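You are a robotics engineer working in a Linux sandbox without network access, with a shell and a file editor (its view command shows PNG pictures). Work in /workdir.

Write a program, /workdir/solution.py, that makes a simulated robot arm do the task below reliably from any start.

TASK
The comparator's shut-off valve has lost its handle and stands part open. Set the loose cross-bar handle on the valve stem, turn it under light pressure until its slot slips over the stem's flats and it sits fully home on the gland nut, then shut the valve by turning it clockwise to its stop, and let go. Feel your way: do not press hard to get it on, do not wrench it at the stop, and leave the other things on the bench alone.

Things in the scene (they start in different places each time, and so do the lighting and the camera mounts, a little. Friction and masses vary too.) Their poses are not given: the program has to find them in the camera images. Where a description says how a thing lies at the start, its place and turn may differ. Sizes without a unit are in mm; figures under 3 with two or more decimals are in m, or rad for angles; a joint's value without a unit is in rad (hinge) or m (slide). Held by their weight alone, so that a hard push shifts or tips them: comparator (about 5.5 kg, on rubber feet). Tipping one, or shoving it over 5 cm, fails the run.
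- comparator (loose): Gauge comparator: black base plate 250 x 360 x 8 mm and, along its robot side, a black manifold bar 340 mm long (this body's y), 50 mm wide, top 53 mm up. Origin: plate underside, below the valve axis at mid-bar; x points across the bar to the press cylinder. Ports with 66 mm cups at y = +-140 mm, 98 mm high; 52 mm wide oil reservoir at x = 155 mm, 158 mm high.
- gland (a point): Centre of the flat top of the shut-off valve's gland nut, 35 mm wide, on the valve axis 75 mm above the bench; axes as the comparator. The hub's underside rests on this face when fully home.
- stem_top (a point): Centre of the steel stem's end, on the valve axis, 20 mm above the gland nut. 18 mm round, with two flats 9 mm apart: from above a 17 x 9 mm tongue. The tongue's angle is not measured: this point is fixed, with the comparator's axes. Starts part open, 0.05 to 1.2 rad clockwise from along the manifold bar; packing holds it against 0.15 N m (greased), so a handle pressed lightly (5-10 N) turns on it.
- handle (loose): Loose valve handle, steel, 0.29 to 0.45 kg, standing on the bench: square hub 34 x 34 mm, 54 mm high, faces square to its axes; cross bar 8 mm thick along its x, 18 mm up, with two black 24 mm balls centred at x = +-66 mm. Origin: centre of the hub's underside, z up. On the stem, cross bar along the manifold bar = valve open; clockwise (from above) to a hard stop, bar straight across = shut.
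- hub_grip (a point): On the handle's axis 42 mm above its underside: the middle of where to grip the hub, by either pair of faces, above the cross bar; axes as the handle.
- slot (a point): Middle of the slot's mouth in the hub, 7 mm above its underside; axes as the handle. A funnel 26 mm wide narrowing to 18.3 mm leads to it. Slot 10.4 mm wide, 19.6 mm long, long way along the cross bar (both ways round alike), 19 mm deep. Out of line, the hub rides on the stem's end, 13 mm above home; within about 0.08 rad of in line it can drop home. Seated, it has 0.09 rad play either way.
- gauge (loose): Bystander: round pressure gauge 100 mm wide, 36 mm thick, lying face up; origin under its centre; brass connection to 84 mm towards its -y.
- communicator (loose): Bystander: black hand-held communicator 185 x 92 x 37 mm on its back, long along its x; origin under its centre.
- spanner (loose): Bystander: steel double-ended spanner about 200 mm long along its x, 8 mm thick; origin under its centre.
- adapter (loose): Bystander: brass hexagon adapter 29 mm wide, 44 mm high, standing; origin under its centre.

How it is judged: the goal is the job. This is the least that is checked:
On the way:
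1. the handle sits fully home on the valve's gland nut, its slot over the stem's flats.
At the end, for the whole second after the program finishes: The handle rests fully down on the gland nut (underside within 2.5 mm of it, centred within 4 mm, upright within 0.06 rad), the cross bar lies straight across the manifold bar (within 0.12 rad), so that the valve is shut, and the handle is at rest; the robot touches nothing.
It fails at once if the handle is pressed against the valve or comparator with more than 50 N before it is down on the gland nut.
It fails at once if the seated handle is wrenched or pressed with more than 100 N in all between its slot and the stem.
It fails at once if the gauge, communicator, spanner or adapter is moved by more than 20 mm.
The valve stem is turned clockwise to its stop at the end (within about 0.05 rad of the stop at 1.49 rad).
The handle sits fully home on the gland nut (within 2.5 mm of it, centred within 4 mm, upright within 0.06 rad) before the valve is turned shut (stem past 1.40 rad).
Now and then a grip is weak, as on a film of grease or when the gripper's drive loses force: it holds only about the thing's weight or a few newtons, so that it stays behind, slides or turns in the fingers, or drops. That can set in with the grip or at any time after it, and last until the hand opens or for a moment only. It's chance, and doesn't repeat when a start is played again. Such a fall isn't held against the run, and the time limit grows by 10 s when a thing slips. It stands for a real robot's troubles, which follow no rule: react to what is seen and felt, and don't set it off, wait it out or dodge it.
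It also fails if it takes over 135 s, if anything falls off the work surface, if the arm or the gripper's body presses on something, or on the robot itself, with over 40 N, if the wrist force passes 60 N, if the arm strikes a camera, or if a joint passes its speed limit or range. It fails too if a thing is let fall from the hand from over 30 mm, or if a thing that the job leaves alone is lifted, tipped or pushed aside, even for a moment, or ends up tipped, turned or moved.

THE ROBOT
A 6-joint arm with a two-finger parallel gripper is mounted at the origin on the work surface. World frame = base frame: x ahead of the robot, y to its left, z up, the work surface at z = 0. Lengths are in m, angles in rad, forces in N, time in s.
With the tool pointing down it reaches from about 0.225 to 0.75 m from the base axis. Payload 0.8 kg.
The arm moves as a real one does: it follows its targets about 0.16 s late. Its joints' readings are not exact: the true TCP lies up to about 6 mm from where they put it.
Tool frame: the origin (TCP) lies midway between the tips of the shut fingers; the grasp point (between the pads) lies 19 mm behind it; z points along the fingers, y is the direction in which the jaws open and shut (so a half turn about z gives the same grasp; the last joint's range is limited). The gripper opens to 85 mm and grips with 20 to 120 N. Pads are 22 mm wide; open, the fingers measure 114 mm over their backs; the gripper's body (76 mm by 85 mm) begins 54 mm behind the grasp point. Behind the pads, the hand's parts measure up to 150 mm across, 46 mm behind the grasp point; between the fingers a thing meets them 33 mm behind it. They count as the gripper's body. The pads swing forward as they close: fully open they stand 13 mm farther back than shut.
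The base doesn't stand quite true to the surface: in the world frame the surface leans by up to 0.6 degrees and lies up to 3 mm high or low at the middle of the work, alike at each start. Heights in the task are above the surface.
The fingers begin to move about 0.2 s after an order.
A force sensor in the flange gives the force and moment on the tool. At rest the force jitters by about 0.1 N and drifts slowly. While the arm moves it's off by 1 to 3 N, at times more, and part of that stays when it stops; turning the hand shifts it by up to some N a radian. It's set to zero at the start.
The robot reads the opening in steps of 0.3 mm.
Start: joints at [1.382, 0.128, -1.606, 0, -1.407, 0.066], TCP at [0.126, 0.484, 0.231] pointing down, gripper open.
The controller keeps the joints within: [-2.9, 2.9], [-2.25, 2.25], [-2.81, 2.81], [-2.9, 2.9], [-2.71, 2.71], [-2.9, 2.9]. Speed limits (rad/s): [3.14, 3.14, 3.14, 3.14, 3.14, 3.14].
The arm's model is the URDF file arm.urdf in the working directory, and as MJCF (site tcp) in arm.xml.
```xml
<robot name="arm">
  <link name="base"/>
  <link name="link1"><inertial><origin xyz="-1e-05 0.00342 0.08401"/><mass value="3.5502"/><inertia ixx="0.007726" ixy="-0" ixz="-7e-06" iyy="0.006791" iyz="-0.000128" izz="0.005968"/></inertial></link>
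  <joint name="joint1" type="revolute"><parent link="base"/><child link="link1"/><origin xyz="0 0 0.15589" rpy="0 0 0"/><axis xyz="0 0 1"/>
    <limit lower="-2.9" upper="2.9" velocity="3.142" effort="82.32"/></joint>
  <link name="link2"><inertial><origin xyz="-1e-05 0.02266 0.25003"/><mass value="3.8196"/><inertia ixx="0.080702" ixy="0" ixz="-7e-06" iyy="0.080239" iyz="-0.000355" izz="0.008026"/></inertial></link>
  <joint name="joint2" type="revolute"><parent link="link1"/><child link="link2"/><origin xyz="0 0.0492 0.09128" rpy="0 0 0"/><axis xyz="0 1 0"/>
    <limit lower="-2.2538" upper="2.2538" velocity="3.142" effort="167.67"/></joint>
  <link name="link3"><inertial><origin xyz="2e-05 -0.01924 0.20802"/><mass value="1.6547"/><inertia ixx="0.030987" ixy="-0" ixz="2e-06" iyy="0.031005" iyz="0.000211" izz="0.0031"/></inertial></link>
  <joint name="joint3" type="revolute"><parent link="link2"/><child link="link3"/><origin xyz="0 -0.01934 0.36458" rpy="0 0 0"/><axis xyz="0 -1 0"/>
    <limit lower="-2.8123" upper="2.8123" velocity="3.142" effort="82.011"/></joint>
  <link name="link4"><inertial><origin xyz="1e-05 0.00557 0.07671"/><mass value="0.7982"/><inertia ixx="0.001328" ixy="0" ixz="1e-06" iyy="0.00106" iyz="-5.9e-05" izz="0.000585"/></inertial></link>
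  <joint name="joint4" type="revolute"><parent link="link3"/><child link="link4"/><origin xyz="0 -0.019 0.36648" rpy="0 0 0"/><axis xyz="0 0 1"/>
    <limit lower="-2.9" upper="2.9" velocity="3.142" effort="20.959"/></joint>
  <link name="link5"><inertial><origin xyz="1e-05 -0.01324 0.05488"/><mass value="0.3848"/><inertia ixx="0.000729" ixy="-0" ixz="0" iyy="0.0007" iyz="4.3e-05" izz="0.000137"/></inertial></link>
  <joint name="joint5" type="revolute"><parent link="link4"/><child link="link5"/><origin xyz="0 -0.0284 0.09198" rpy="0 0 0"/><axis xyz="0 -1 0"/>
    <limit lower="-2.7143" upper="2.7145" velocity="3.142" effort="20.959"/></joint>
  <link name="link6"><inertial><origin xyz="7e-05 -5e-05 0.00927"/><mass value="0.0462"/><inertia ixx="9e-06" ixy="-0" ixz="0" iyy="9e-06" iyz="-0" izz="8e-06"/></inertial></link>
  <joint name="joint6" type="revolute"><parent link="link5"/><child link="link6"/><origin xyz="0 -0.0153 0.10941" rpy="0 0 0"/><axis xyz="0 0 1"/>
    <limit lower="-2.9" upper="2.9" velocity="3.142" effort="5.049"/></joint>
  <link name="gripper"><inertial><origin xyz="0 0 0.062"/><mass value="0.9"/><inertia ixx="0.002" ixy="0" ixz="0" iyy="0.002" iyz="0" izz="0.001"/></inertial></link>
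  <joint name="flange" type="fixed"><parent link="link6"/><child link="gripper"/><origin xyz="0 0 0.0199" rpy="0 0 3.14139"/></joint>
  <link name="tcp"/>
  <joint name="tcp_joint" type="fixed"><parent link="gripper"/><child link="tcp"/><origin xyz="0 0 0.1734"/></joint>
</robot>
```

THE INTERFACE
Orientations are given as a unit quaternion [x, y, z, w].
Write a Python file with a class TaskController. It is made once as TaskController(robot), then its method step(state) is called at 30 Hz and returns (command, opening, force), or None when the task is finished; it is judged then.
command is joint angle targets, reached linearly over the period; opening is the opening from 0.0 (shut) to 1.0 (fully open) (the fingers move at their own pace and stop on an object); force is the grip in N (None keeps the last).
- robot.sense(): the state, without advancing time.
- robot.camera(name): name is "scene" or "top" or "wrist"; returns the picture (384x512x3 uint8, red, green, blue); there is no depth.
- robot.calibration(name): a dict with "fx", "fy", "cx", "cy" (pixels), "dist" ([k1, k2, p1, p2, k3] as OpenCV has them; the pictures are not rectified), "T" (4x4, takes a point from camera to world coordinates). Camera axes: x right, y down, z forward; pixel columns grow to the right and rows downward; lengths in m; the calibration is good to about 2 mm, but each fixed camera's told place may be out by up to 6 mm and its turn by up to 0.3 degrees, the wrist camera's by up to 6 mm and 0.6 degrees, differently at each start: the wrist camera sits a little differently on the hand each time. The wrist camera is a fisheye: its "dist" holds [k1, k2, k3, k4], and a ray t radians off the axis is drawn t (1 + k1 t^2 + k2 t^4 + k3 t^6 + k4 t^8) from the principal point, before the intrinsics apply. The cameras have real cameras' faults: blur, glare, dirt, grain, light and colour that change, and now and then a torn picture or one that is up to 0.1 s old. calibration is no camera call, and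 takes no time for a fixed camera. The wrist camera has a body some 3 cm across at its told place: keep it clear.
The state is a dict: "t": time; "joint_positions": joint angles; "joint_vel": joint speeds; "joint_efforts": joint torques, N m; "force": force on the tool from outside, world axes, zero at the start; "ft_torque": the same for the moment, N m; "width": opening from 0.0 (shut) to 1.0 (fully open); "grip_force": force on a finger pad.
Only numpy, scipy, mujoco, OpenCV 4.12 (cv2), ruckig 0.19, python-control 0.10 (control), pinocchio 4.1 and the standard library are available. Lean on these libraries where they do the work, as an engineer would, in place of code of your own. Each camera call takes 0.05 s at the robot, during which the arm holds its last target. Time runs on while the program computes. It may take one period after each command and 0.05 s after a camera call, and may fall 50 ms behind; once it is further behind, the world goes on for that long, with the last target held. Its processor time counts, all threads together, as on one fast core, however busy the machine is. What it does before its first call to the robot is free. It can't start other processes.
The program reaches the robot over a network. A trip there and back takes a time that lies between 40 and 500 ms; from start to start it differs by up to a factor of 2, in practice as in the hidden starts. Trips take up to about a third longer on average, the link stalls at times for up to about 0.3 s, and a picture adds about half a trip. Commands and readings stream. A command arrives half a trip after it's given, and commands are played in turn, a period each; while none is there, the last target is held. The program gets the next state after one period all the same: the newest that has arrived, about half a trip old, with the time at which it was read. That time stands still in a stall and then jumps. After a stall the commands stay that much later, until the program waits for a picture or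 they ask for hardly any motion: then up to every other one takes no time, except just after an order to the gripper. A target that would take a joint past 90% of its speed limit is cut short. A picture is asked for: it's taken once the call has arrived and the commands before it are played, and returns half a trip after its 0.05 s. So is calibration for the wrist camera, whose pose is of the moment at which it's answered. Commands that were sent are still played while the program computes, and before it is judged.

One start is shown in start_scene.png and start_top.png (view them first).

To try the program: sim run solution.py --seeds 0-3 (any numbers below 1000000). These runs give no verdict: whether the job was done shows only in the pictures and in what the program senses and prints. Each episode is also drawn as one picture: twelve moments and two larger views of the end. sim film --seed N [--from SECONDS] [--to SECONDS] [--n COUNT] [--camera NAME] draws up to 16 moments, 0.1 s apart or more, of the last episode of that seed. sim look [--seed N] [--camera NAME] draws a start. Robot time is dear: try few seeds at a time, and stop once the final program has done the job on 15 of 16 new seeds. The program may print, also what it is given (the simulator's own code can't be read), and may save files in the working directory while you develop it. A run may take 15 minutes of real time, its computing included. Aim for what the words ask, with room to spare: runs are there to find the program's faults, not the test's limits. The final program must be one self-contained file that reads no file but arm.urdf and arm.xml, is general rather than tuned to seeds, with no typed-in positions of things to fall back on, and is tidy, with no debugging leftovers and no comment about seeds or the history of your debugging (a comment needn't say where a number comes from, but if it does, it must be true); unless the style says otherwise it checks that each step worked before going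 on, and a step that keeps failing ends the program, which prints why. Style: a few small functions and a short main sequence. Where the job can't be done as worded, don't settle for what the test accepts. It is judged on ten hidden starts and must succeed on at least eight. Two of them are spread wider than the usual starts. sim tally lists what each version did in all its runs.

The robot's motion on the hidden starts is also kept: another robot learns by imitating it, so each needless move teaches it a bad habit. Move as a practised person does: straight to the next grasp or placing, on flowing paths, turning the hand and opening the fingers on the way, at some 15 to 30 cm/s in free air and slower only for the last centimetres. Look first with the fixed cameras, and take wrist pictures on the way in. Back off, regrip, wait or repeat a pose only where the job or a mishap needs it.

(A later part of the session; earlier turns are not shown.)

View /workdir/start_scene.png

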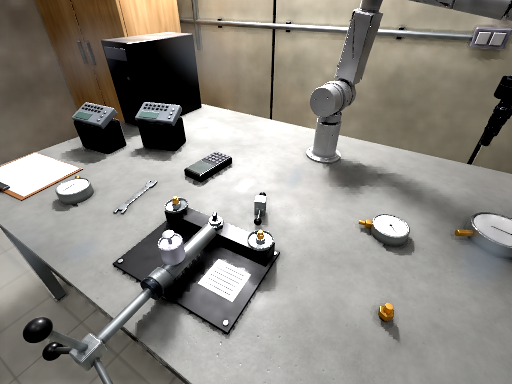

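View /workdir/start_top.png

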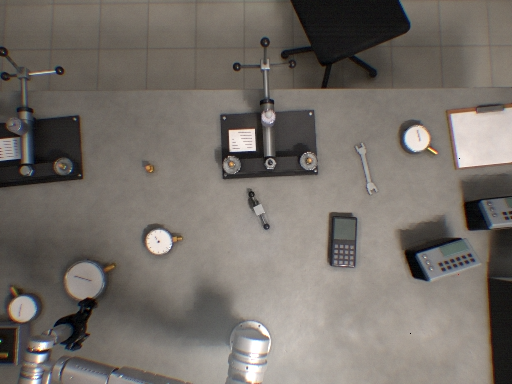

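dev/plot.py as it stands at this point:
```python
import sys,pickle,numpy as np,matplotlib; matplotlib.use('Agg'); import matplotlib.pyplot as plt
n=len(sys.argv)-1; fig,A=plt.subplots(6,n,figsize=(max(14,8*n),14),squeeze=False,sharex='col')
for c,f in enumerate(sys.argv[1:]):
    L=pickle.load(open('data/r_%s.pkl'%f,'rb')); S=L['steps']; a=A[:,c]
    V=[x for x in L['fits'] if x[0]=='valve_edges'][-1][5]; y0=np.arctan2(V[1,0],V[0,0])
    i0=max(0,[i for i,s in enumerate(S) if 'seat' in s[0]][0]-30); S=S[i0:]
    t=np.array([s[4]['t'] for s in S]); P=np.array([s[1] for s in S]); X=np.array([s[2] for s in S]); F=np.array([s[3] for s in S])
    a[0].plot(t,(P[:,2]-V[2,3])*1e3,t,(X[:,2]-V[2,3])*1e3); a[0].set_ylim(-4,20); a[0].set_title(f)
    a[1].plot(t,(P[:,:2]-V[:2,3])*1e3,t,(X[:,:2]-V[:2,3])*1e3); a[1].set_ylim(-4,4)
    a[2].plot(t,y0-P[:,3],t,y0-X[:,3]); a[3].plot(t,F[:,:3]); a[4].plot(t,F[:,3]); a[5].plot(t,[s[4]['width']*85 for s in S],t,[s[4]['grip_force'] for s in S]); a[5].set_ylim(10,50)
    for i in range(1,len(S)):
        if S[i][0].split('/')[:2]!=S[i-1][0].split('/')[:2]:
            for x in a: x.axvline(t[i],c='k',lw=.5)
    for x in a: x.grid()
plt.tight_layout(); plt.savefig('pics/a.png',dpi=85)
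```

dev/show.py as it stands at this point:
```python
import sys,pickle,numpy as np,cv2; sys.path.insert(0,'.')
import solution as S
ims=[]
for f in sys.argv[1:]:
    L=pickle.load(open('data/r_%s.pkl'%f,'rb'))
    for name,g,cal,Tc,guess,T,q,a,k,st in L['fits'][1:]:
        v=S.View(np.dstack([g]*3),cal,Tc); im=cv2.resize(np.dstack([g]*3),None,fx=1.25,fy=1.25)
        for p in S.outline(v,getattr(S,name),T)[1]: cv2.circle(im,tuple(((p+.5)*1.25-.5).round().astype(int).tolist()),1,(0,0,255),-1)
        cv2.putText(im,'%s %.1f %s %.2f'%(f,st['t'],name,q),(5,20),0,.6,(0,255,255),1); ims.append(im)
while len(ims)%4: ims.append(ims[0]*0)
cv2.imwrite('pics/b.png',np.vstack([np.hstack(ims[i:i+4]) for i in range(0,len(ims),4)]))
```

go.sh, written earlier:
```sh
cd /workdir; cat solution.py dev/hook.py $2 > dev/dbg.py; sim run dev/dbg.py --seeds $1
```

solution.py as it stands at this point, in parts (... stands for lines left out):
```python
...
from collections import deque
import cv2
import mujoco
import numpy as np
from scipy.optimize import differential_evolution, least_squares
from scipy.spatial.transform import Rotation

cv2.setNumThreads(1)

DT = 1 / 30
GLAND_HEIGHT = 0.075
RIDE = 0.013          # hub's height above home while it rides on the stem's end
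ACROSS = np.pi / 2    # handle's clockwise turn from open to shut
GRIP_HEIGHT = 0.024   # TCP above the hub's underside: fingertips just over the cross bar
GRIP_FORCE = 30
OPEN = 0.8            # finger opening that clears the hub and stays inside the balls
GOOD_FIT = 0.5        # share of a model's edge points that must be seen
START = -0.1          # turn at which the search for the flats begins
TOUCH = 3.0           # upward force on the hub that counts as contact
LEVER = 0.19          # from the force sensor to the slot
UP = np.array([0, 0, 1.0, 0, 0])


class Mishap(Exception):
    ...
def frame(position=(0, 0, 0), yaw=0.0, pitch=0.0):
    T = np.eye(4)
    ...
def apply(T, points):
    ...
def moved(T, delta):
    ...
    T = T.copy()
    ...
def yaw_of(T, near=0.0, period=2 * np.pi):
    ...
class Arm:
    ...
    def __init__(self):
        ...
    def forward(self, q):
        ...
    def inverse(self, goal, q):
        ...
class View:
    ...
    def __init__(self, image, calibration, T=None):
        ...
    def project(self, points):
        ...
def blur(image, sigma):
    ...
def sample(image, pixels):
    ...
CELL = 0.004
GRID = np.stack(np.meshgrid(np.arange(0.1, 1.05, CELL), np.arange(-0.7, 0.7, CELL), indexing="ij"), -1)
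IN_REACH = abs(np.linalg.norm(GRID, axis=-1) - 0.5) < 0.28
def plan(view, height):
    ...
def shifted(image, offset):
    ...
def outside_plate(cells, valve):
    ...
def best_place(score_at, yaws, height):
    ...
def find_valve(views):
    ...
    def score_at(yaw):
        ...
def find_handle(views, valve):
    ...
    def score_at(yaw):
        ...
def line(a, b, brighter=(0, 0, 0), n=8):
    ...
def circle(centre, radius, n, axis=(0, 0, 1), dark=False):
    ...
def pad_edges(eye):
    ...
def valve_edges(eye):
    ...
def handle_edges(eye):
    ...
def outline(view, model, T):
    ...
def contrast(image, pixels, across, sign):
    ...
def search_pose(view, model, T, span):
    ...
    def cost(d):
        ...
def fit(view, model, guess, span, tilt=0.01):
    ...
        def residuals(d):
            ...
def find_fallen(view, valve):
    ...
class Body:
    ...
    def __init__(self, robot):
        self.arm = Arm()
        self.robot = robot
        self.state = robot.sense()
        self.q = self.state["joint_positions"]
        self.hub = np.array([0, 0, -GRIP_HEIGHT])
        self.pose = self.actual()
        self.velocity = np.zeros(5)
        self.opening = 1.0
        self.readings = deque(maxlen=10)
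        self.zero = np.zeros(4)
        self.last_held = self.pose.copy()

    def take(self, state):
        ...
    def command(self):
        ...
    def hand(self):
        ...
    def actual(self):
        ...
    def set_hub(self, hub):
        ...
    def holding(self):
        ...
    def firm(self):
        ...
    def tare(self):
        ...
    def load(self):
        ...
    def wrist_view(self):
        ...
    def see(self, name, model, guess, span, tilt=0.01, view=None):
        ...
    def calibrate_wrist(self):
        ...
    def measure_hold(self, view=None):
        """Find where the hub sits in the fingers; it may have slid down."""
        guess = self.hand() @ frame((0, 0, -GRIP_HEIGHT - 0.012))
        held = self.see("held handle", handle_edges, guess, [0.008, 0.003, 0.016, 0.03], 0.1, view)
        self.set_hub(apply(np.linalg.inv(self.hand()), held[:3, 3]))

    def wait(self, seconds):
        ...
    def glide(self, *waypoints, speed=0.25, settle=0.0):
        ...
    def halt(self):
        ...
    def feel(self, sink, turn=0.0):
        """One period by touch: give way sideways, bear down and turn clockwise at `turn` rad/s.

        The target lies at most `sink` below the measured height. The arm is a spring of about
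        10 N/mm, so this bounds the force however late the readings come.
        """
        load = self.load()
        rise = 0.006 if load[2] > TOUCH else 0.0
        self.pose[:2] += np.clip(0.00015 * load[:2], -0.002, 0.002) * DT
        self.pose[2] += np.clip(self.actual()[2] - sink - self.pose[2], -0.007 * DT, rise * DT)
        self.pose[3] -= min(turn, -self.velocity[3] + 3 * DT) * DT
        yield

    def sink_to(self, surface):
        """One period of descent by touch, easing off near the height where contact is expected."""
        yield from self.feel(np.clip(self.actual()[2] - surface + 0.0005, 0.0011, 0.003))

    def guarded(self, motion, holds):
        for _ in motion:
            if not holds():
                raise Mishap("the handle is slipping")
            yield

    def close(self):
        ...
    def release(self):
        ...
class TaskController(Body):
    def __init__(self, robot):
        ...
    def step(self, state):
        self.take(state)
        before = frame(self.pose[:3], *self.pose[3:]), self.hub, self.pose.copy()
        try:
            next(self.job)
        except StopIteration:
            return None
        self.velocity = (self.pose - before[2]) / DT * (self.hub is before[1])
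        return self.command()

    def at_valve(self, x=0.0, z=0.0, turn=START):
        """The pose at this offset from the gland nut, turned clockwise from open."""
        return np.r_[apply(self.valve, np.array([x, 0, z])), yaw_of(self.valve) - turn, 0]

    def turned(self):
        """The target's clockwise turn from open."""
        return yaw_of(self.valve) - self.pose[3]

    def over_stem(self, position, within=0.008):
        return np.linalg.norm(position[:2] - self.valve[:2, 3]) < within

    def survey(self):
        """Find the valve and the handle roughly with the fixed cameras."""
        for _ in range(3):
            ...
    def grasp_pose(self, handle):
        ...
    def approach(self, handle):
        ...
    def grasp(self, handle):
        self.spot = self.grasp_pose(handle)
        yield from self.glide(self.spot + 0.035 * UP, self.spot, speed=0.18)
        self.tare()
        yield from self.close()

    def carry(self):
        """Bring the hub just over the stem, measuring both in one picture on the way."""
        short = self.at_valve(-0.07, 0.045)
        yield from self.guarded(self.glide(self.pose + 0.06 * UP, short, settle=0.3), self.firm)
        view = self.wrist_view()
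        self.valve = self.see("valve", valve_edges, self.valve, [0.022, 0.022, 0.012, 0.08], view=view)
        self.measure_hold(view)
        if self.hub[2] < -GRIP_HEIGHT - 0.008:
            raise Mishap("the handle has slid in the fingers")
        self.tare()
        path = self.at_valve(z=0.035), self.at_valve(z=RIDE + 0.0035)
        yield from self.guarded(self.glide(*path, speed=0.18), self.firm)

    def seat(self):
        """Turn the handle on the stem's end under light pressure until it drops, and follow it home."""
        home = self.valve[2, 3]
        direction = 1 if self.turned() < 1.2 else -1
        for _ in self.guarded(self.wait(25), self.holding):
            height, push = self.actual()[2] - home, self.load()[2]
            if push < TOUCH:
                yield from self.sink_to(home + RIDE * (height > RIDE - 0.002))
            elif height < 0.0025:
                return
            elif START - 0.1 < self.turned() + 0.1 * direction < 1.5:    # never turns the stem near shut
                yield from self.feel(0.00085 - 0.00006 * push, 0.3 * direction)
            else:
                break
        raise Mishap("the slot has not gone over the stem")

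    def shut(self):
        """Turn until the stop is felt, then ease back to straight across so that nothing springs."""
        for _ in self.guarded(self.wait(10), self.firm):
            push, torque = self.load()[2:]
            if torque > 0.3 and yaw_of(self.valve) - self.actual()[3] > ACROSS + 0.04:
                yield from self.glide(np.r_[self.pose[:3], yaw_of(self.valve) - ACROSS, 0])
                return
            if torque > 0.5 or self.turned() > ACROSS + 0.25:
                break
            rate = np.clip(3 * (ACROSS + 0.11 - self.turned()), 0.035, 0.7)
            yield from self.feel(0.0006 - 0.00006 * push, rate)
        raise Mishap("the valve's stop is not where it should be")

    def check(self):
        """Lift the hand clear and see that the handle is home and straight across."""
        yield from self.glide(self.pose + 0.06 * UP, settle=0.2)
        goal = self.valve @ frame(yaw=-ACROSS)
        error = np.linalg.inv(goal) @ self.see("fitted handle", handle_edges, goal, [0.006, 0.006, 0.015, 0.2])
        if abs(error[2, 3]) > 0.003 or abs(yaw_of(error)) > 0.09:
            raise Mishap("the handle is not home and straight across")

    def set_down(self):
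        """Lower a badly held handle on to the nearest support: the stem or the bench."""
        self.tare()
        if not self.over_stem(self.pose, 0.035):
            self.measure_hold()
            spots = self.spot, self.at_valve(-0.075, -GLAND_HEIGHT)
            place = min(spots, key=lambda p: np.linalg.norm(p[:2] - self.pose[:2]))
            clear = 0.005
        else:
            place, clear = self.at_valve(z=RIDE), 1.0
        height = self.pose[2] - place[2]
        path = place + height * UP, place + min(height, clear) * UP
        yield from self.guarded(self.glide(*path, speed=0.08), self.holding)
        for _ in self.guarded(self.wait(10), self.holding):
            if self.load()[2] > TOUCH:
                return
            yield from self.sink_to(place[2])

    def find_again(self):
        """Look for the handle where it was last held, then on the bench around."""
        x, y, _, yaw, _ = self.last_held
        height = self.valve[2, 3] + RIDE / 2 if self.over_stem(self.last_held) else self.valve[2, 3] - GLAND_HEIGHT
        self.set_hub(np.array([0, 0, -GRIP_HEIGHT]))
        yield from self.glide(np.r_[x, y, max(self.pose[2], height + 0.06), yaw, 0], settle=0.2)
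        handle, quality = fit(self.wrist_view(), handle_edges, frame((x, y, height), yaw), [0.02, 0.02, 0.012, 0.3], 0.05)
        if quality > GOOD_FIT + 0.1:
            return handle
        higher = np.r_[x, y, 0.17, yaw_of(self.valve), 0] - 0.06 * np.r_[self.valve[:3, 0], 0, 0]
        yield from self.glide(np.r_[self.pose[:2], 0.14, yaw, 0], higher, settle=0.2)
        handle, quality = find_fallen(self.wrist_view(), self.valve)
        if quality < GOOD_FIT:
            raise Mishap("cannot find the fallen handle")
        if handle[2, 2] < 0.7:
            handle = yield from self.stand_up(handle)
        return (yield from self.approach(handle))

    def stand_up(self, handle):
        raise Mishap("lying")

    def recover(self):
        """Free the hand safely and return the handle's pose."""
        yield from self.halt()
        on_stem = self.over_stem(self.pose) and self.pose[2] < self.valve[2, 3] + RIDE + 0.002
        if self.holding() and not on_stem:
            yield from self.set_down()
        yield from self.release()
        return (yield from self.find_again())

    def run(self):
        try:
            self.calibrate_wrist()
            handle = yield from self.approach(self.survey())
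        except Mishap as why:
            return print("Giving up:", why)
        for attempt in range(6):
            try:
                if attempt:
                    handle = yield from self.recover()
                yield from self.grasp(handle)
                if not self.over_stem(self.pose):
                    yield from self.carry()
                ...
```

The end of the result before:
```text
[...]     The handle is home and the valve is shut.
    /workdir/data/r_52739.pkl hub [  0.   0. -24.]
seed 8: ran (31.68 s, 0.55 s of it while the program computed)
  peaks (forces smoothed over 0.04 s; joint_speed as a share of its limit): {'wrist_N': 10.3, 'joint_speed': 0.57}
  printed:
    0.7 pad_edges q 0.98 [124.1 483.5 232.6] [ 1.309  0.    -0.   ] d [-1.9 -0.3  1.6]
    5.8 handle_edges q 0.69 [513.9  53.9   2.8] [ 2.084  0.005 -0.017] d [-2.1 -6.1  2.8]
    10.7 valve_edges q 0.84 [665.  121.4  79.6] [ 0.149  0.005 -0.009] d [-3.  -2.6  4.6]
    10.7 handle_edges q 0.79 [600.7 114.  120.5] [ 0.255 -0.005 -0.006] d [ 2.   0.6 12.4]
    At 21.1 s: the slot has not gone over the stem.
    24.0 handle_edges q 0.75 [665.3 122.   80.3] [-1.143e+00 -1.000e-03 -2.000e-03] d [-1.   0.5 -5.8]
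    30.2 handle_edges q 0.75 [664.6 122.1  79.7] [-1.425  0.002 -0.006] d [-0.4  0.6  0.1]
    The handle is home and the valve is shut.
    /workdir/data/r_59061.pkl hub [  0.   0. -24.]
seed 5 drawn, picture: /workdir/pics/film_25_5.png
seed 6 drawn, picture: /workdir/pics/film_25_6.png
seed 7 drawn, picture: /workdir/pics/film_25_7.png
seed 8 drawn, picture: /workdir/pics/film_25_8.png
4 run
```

```bash
cd /workdir; python3 dev/plot.py 78515 52739 59061; python3 dev/show.py 78515 68928
```

View /workdir/pics/a.png

View /workdir/pics/b.png

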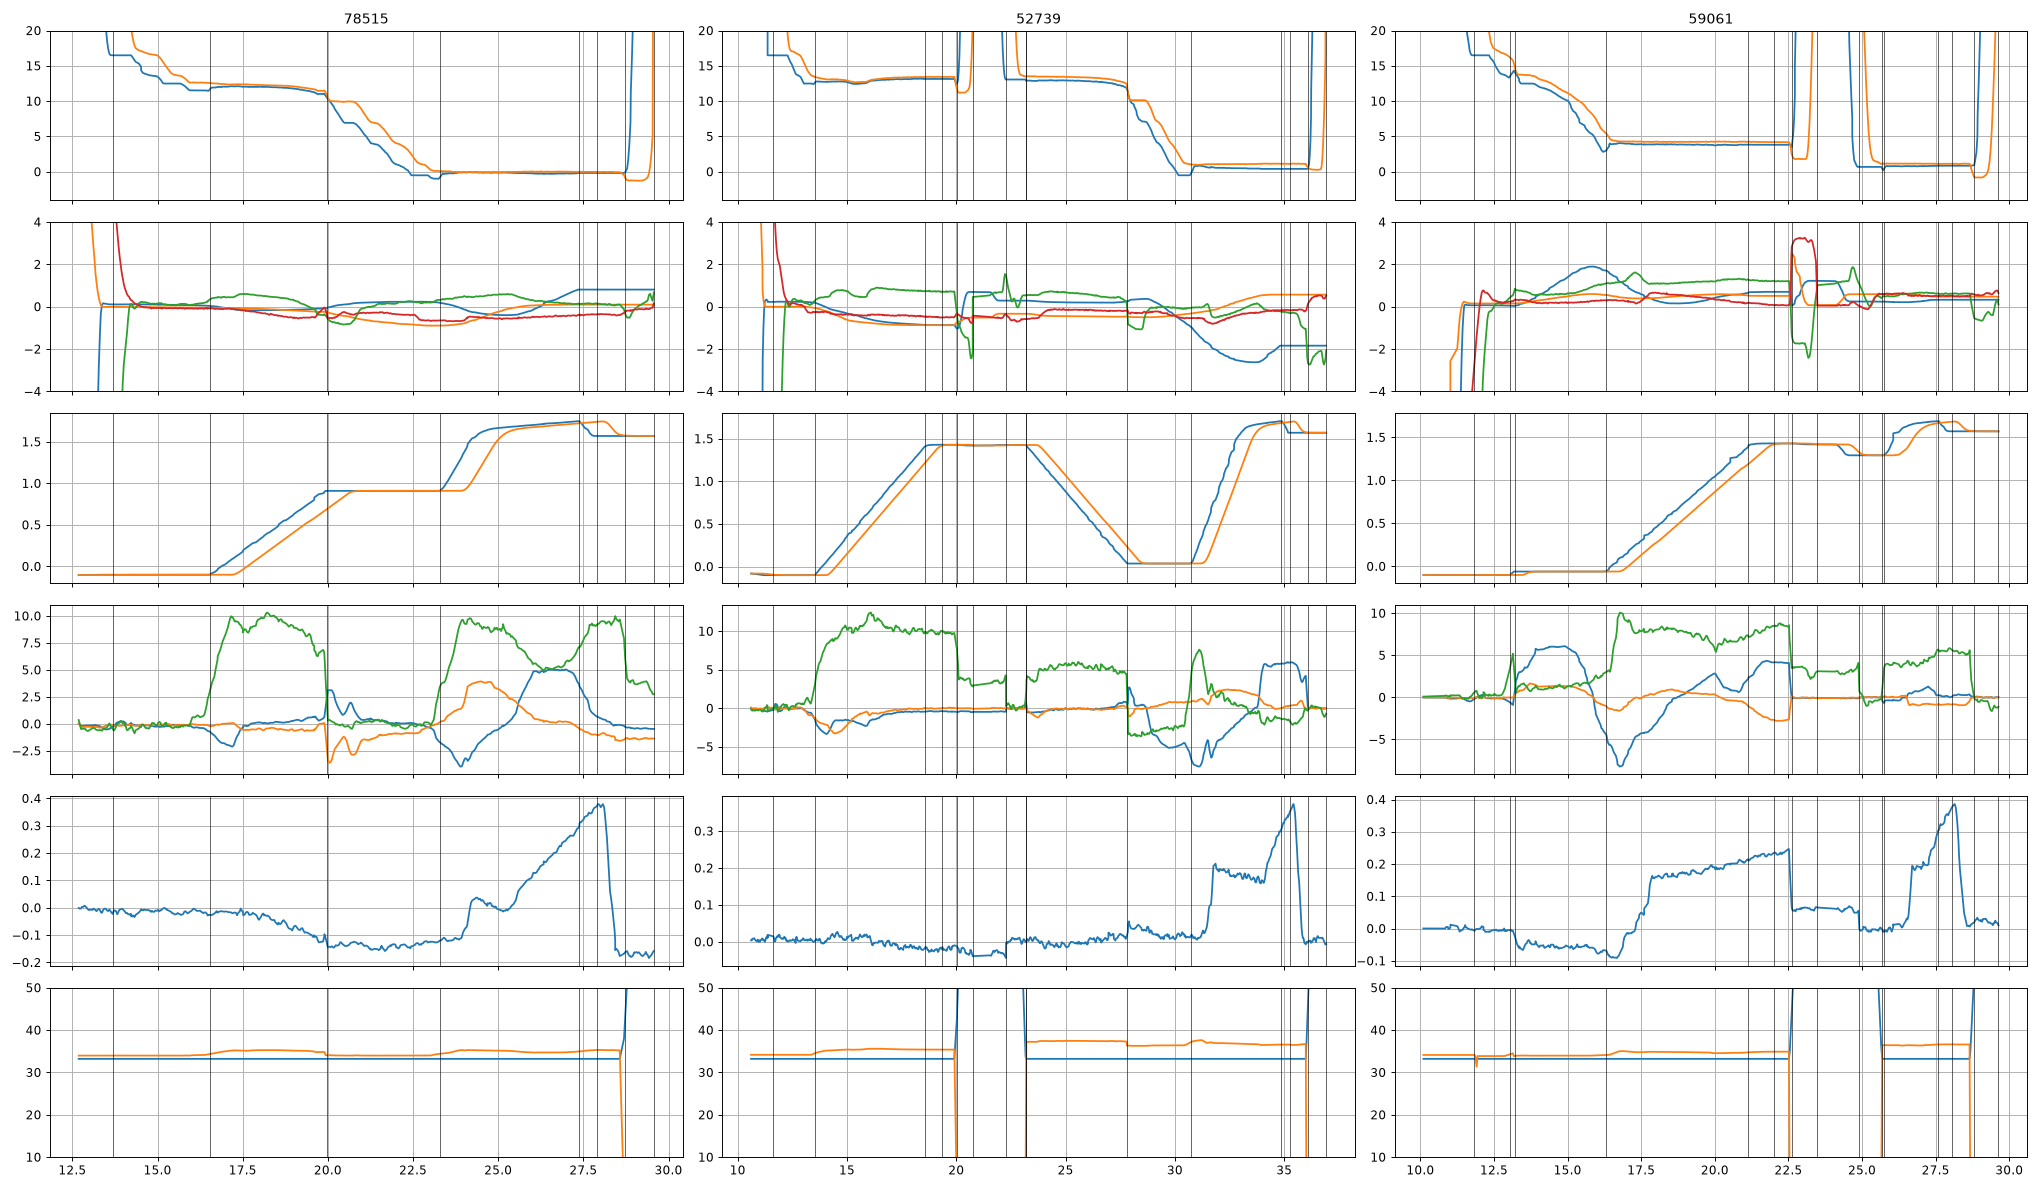

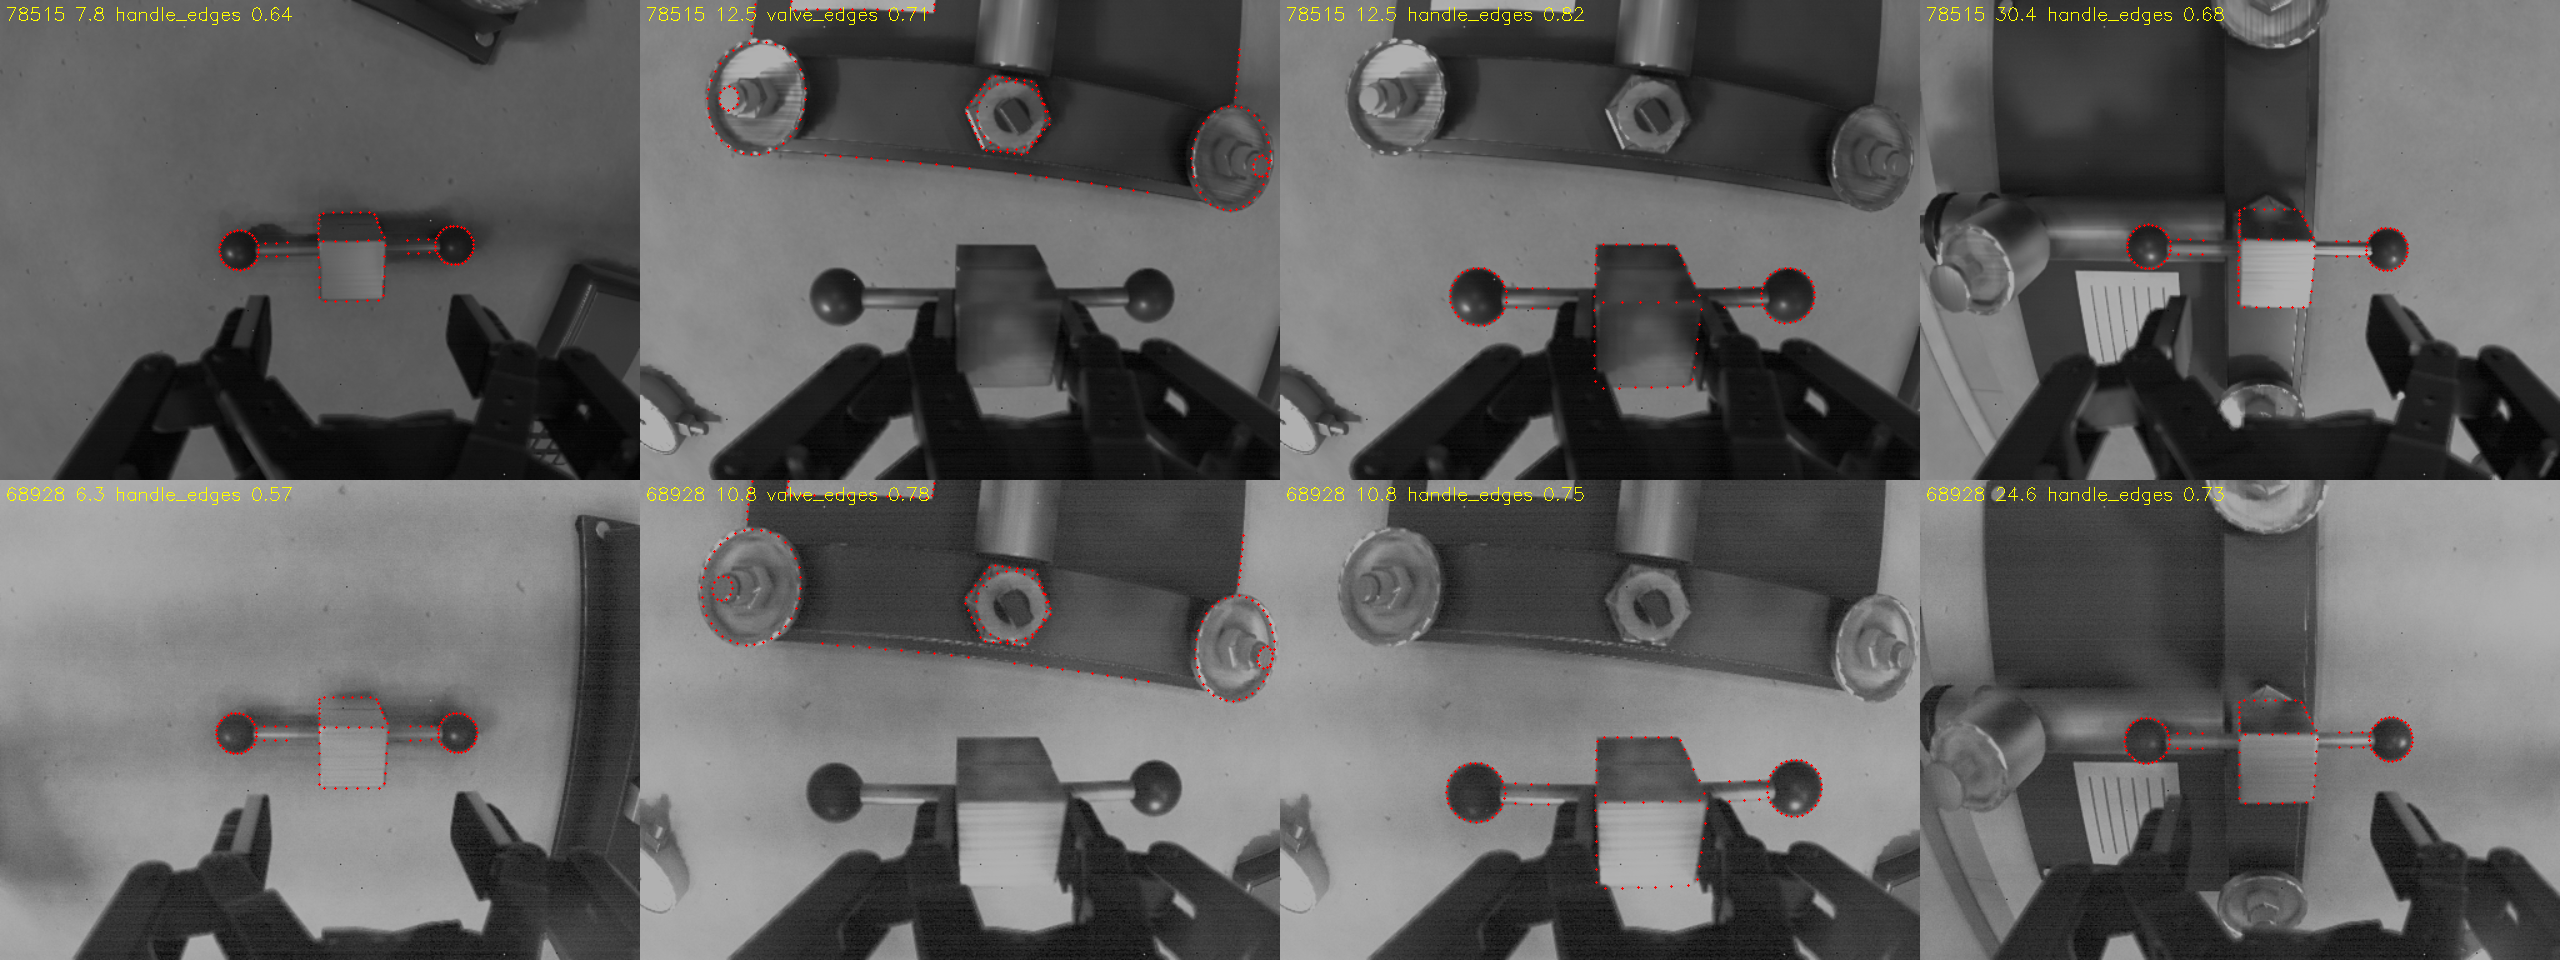

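```bash
cd /workdir; python3 - <<'E'
s=open('solution.py').read()
def between(a,b,new):
    global s
    i=s.index(a); j=s.index(b,i); s=s[:i]+new+s[j:]
s=s.replace('GOOD_FIT = 0.5 ','GOOD_FIT = 0.42').replace('START = -0.1          # turn at which the search for the flats begins','SEARCH = (-0.2, 1.4)  # turns between which the flats are sought; the stem stays well short of shut').replace('turn=START','turn=SEARCH[0]')
between('        load = self.load()\n        rise','    def sink_to','''        load, error = self.load(), self.actual() - self.pose
        touching = np.linalg.norm(load[:3]) > TOUCH
        self.pose[:2] += np.clip(0.0002 * load[:2] + 1.5 * touching * error[:2], -0.003, 0.003) * DT
        self.pose[2] += np.clip(error[2] - sink, -0.007 * DT, 0.006 * DT * (load[2] > TOUCH))
        self.pose[3] += np.clip(-turn, self.velocity[3] - 0.12, self.velocity[3] + 0.12) * DT
        yield

    def press(self, turn=0.0):
        """One period of light pressure, about 7 N."""
        yield from self.feel(0.0007 - 0.00007 * self.load()[2], turn)

''')
between('    def seat(self):','    def check(self):','''    def seat(self):
        """Turn the handle on the stem's end under light pressure until it drops, and follow it home."""
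        direction, blocked = 1, 0.0
        for _ in self.guarded(self.wait(30), self.holding):
            height, load = self.height(), self.load()
            if load[2] < TOUCH:
                blocked = 0.0
                yield from self.sink_to(self.valve[2, 3] + RIDE * (height > RIDE - 0.002))
            elif height > RIDE - 0.005:
                if not SEARCH[0] < self.turned() < SEARCH[1]:
                    direction = 1 if self.turned() < 0 else -1
                centred = np.clip(1.6 - 0.4 * np.linalg.norm(load[:2]), 0.4, 1.0)
                yield from self.press(0.3 * centred * direction)
            elif height > HOME and blocked < 1.0:
                blocked += DT
                yield from self.press()
            else:
                break
        if self.height() > HOME:
            self.measure_hold()    # the hub may be home, but lower in the fingers than it was
        if self.height() > HOME:
            raise Mishap("the handle has not gone home")

    def shut(self):
        """Turn until the stop is felt, then ease back to straight across so that nothing springs."""
        running = self.load()[3]
        for _ in self.guarded(self.wait(8), self.firm):
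            beyond, torque = yaw_of(self.valve) - self.actual()[3] - ACROSS, self.load()[3]
            if beyond < 0:
                running = torque
            elif beyond > 0.08 and torque > running + 0.08:    # the slot's play and give are taken up
                yield from self.glide(np.r_[self.pose[:3], yaw_of(self.valve) - ACROSS, 0])
                return
            if abs(torque) > 0.6 or beyond > 0.2:
                break
            yield from self.press(np.clip(3.5 * (ACROSS + 0.11 - self.turned()), 0.03, 0.7))
        raise Mishap("the valve's stop is not where it should be")

''')
s=s.replace('''    def over_stem(''','''    def height(self):
        """The hub's measured height above the gland nut."""
        return self.actual()[2] - self.valve[2, 3]

    def over_stem(''')
s=s.replace('''ACROSS = np''','''HOME = 0.002          # it counts as home below this height
ACROSS = np''')
between('    def stand_up(self','    def recover','''    def stand_up(self, handle):
        """Grip the lying hub from above and pitch the hand until, let go, it rocks on to its base."""
        bearing = np.arctan2(handle[1, 3], handle[0, 3])
        yaw = yaw_of(handle @ frame(yaw=np.pi * (handle[2, 0] > 0)), bearing)    # camera on the side of the hub's top
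        lying = np.r_[handle[:3, 3], np.clip(yaw, bearing - 2.7, bearing + 2.7), 0]
        self.set_hub(np.array([-0.04, 0, 0.011]))
        yield from self.glide(lying + 0.07 * UP, lying)
        yield from self.close()
        place = self.at_valve(-0.135, 0.006 - GLAND_HEIGHT, np.copysign(ACROSS, bearing - yaw))
        place[4] = -1.2
        yield from self.guarded(self.glide(lying + 0.05 * UP, place + 0.04 * UP, place + 0.006 * UP, settle=0.8),
                                self.holding)
        yield from self.touch_down(place[2])
        yield from self.release()
        back = self.pose + np.r_[0.07 * frame((0, 0, 0), *place[3:])[:3, 2], 0, 0]
        yield from self.glide(back, back + 0.05 * UP)
        self.set_hub(GRIP)
        return frame(place[:3] - [0, 0, 0.006], place[3])

''')
between('''        for _ in self.guarded(self.wait(10), self.holding):
            if self.load()[2] > TOUCH''','    def find_again','''        yield from self.touch_down(place[2])

''')
s=s.replace('''        self.tare()
        if not self.over_stem(self.pose, 0.035):''','''        if not self.over_stem(self.pose, 0.035):''')
s=s.replace('''    def guarded(''','''    def touch_down(self, surface):
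        for _ in self.guarded(self.wait(10), self.holding):
            if self.load()[2] > TOUCH:
                return
            yield from self.sink_to(surface)
        raise Mishap("found nothing to set the handle on")

    def guarded(''')
s=s.replace('''        yield from self.touch_down(place[2])
        yield from self.release()''','''        self.tare()
        yield from self.touch_down(place[2])
        yield from self.release()''')
s=s.replace('''        height = self.pose[2] - place[2]
''','''        self.tare()
        height = self.pose[2] - place[2]
''')
s=s.replace('np.array([0, 0, -GRIP_HEIGHT])','GRIP').replace('GRIP_HEIGHT = 0.024   # TCP above the hub\'s underside: fingertips just over the cross bar','GRIP = np.array([0, 0, -0.024])    # hub\'s underside in the hand: fingertips just over the cross bar')
s=s.replace('frame((0, 0, -GRIP_HEIGHT - 0.012))','frame(GRIP - [0, 0, 0.012])').replace('-GRIP_HEIGHT - 0.008','GRIP[2] - 0.008')
s=s.replace("before = frame(self.pose[:3], *self.pose[3:]), self.hub, self.pose.copy()","pose, hub = self.pose.copy(), self.hub").replace("(self.pose - before[2]) / DT * (self.hub is before[1])","(self.pose - pose) / DT if self.hub is hub else np.zeros(5)")
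open('solution.py','w').write(s)
E
python3 - <<'E'
from solution import *
np.set_printoptions(precision=2,suppress=True)
A=Arm()
for y0,vy in((2.7,0),(-2.7,0),(.3,.3),(-.3,-.3),(.3,-.3)):
  for x in(.43,.58):
    q=np.array([1.382,.128,-1.606,0,-1.407,.066]); a=np.array([.126,.484,.23,1.316,0]); Q=[]
    for b in (np.array([.58,0,.017,y0,0]),np.array([x,.1,.006,vy-np.copysign(1.57,-y0),-1.2])):
        for u in np.linspace(0,1,60):
            p=a+(b-a)*u; q=A.inverse(frame(p[:3],*p[3:])@frame([.04,0,-.011]),q); Q.append(q)
        a=b
    print(y0,vy,x,q,abs(np.array(Q)).max(0),abs(np.diff(Q[60:],axis=0)).max())
E
bash dev/go.sh 7-10
```

```text
2.7 0 0.43 [-0.33  0.63 -1.87  1.09 -1.46 -2.54] [1.38 0.63 1.97 1.09 1.46 2.61] 0.022841649888564852
2.7 0 0.58 [-0.25  0.88 -1.41  1.13 -1.51 -2.32] [1.38 0.88 1.97 1.13 1.53 2.61] 0.02545236799508266
-2.7 0 0.43 [ 0.73  0.8  -1.7  -0.77 -1.65  2.68] [1.38 0.8  1.95 0.77 1.65 2.73] 0.021754834856083094
-2.7 0 0.58 [ 0.58  1.05 -1.25 -0.91 -1.71  2.46] [1.38 1.05 1.95 0.91 1.71 2.73] 0.024363595716770492
0.3 0.3 0.43 [-0.25  0.75 -1.67  0.92 -1.62 -2.54] [1.38 0.75 1.94 0.97 1.62 2.54] 0.06616945000472985
0.3 0.3 0.58 [-0.2   1.03 -1.14  0.98 -1.74 -2.31] [1.38 1.03 1.87 0.98 1.74 2.31] 0.061433247891625076
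-0.3 -0.3 0.43 [ 0.64  0.9  -1.5  -0.6  -1.81  2.72] [1.38 0.9  2.   0.84 1.81 2.72] 0.07306652142627357
-0.3 -0.3 0.58 [ 0.51  1.21 -0.94 -0.76 -1.95  2.48] [1.38 1.21 1.87 0.84 1.95 2.48] 0.06763390683234571
0.3 -0.3 0.43 [-0.39  0.52 -2.08  1.3  -1.3  -2.58] [1.38 0.65 2.13 1.31 1.4  2.58] 0.0664233515635071
0.3 -0.3 0.58 [-0.28  0.74 -1.66  1.33 -1.29 -2.36] [1.38 0.74 1.87 1.33 1.4  2.36] 0.05993303875674205
seed 7: ran (32.43 s, 0.68 s of it while the program computed)
  peaks (forces smoothed over 0.04 s; joint_speed as a share of its limit): {'wrist_N': 7.52, 'joint_speed': 0.29}
  printed:
    0.9 pad_edges q 1.00 [124.9 484.8 233. ] [1.321 0.    0.   ] d [-1.1  1.   2. ]
    6.2 handle_edges q 0.69 [431.8  32.2   1.5] [ 2.924e+00 -1.000e-03  9.000e-03] d [ 3.8 -3.8  1.5]
    10.4 valve_edges q 0.75 [594.  105.4  78.6] [-0.13   0.013 -0.003] d [ 6.  -6.6  3.6]
    10.4 handle_edges q 0.78 [518.8 122.4 120.9] [0.049 0.016 0.006] d [ 0.1  0.2 13. ]
    19.8 handle_edges q 0.58 [592.9 105.1  82.3] [-0.383  0.005 -0.01 ] d [-0.3 -0.1 11.5]
    At 19.8 s: the handle has not gone home.
    23.0 handle_edges q 0.53 [592.7 104.8  77.6] [-0.243 -0.003 -0.012] d [-0.2 -0.3 -7.5]
    30.9 handle_edges q 0.76 [593.6 105.4  79. ] [-1.702  0.003 -0.003] d [-0.5 -0.1  0.4]
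    The handle is home and the valve is shut.
    /workdir/data/r_52739.pkl hub [  0.   0. -24.]
seed 8: ran (25.47 s, 0.53 s of it while the program computed)
  peaks (forces smoothed over 0.04 s; joint_speed as a share of its limit): {'wrist_N': 6.46, 'joint_speed': 0.56}
  printed:
    0.7 pad_edges q 0.98 [124.1 483.5 232.6] [ 1.309  0.    -0.   ] d [-1.9 -0.3  1.6]
    5.9 handle_edges q 0.72 [513.9  53.9   2.7] [ 2.084  0.005 -0.017] d [-2.1 -6.1  2.7]
    10.7 valve_edges q 0.76 [665.  121.2  79.7] [ 0.149  0.004 -0.008] d [-3.  -2.8  4.7]
    10.7 handle_edges q 0.81 [600.7 114.3 120.6] [ 0.355 -0.002 -0.007] d [ 2.   0.8 12.6]
    24.0 handle_edges q 0.75 [664.7 122.2  79.6] [-1.421  0.    -0.005] d [-0.3  0.9 -0.1]
    The handle is home and the valve is shut.
    /workdir/data/r_59061.pkl hub [  2.2   0.1 -23.4]
seed 9: ran (40.78 s, 0.68 s of it while the program computed)
  peaks (forces smoothed over 0.04 s; joint_speed as a share of its limit): {'wrist_N': 8.64, 'joint_speed': 0.29}
  printed:
    1.0 pad_edges q 0.95 [128.8 483.8 232.6] [1.314 0.    0.   ] d [ 2.9 -0.1  1.6]
    5.9 handle_edges q 0.62 [422.7 128.7   2.3] [ 0.077 -0.018 -0.006] d [-5.3 -7.3  2.3]
    At 8.6 s: the handle is slipping.
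    12.4 handle_edges q 0.66 [420.8 126.7   1.6] [ 0.074 -0.016 -0.012] d [-0.8 -1.1  1.6]
    At 14.8 s: the handle is slipping.
    17.9 handle_edges q 0.67 [420.1 125.4   2.3] [ 0.075  0.031 -0.014] d [ 1.1 -0.5  2.3]
    22.0 valve_edges q 0.72 [593.6  72.4  80.2] [ 0.144  0.005 -0.004] d [-2.4 -3.6  5.2]
    22.0 handle_edges q 0.83 [527.3  66.3 120.8] [ 0.353 -0.011 -0.002] d [ 0.8  0.5 12.8]
    39.2 handle_edges q 0.77 [592.5  71.4  79.9] [-1.426e+00 -1.100e-02 -1.000e-03] d [-1.1 -1.1 -0.3]
    The handle is home and the valve is shut.
    /workdir/data/r_51666.pkl hub [  0.9   0.2 -23.2]
seed 10: ran (26.64 s, 0.53 s of it while the program computed)
  peaks (forces smoothed over 0.04 s; joint_speed as a share of its limit): {'wrist_N': 7.16, 'joint_speed': 0.38}
  printed:
    0.8 pad_edges q 1.00 [121.9 481.9 228.8] [1.322 0.    0.   ] d [-4.1 -1.9 -2.3]
    6.8 handle_edges q 0.61 [ 383.1 -183.3    0.6] [ 0.538 -0.004 -0.   ] d [-4.9 -7.3  0.6]
    11.1 valve_edges q 0.78 [625.8 -79.5  78.6] [-0.178  0.009  0.004] d [  1.8 -11.5   3.6]
    11.1 handle_edges q 0.79 [556.4 -54.  121. ] [-0.002 -0.007  0.008] d [ 1.3  0.3 13. ]
    25.1 handle_edges q 0.72 [625.9 -79.7  78.7] [-1.755e+00  1.000e-03  7.000e-03] d [ 0.1 -0.2  0.1]
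    The handle is home and the valve is shut.
    /workdir/data/r_95340.pkl hub [  1.3   0.3 -23. ]
seed 7 drawn, picture: /workdir/pics/film_29_7.png
seed 8 drawn, picture: /workdir/pics/film_29_8.png
seed 9 drawn, picture: /workdir/pics/film_29_9.png
seed 10 drawn, picture: /workdir/pics/film_29_10.png
4 run
```

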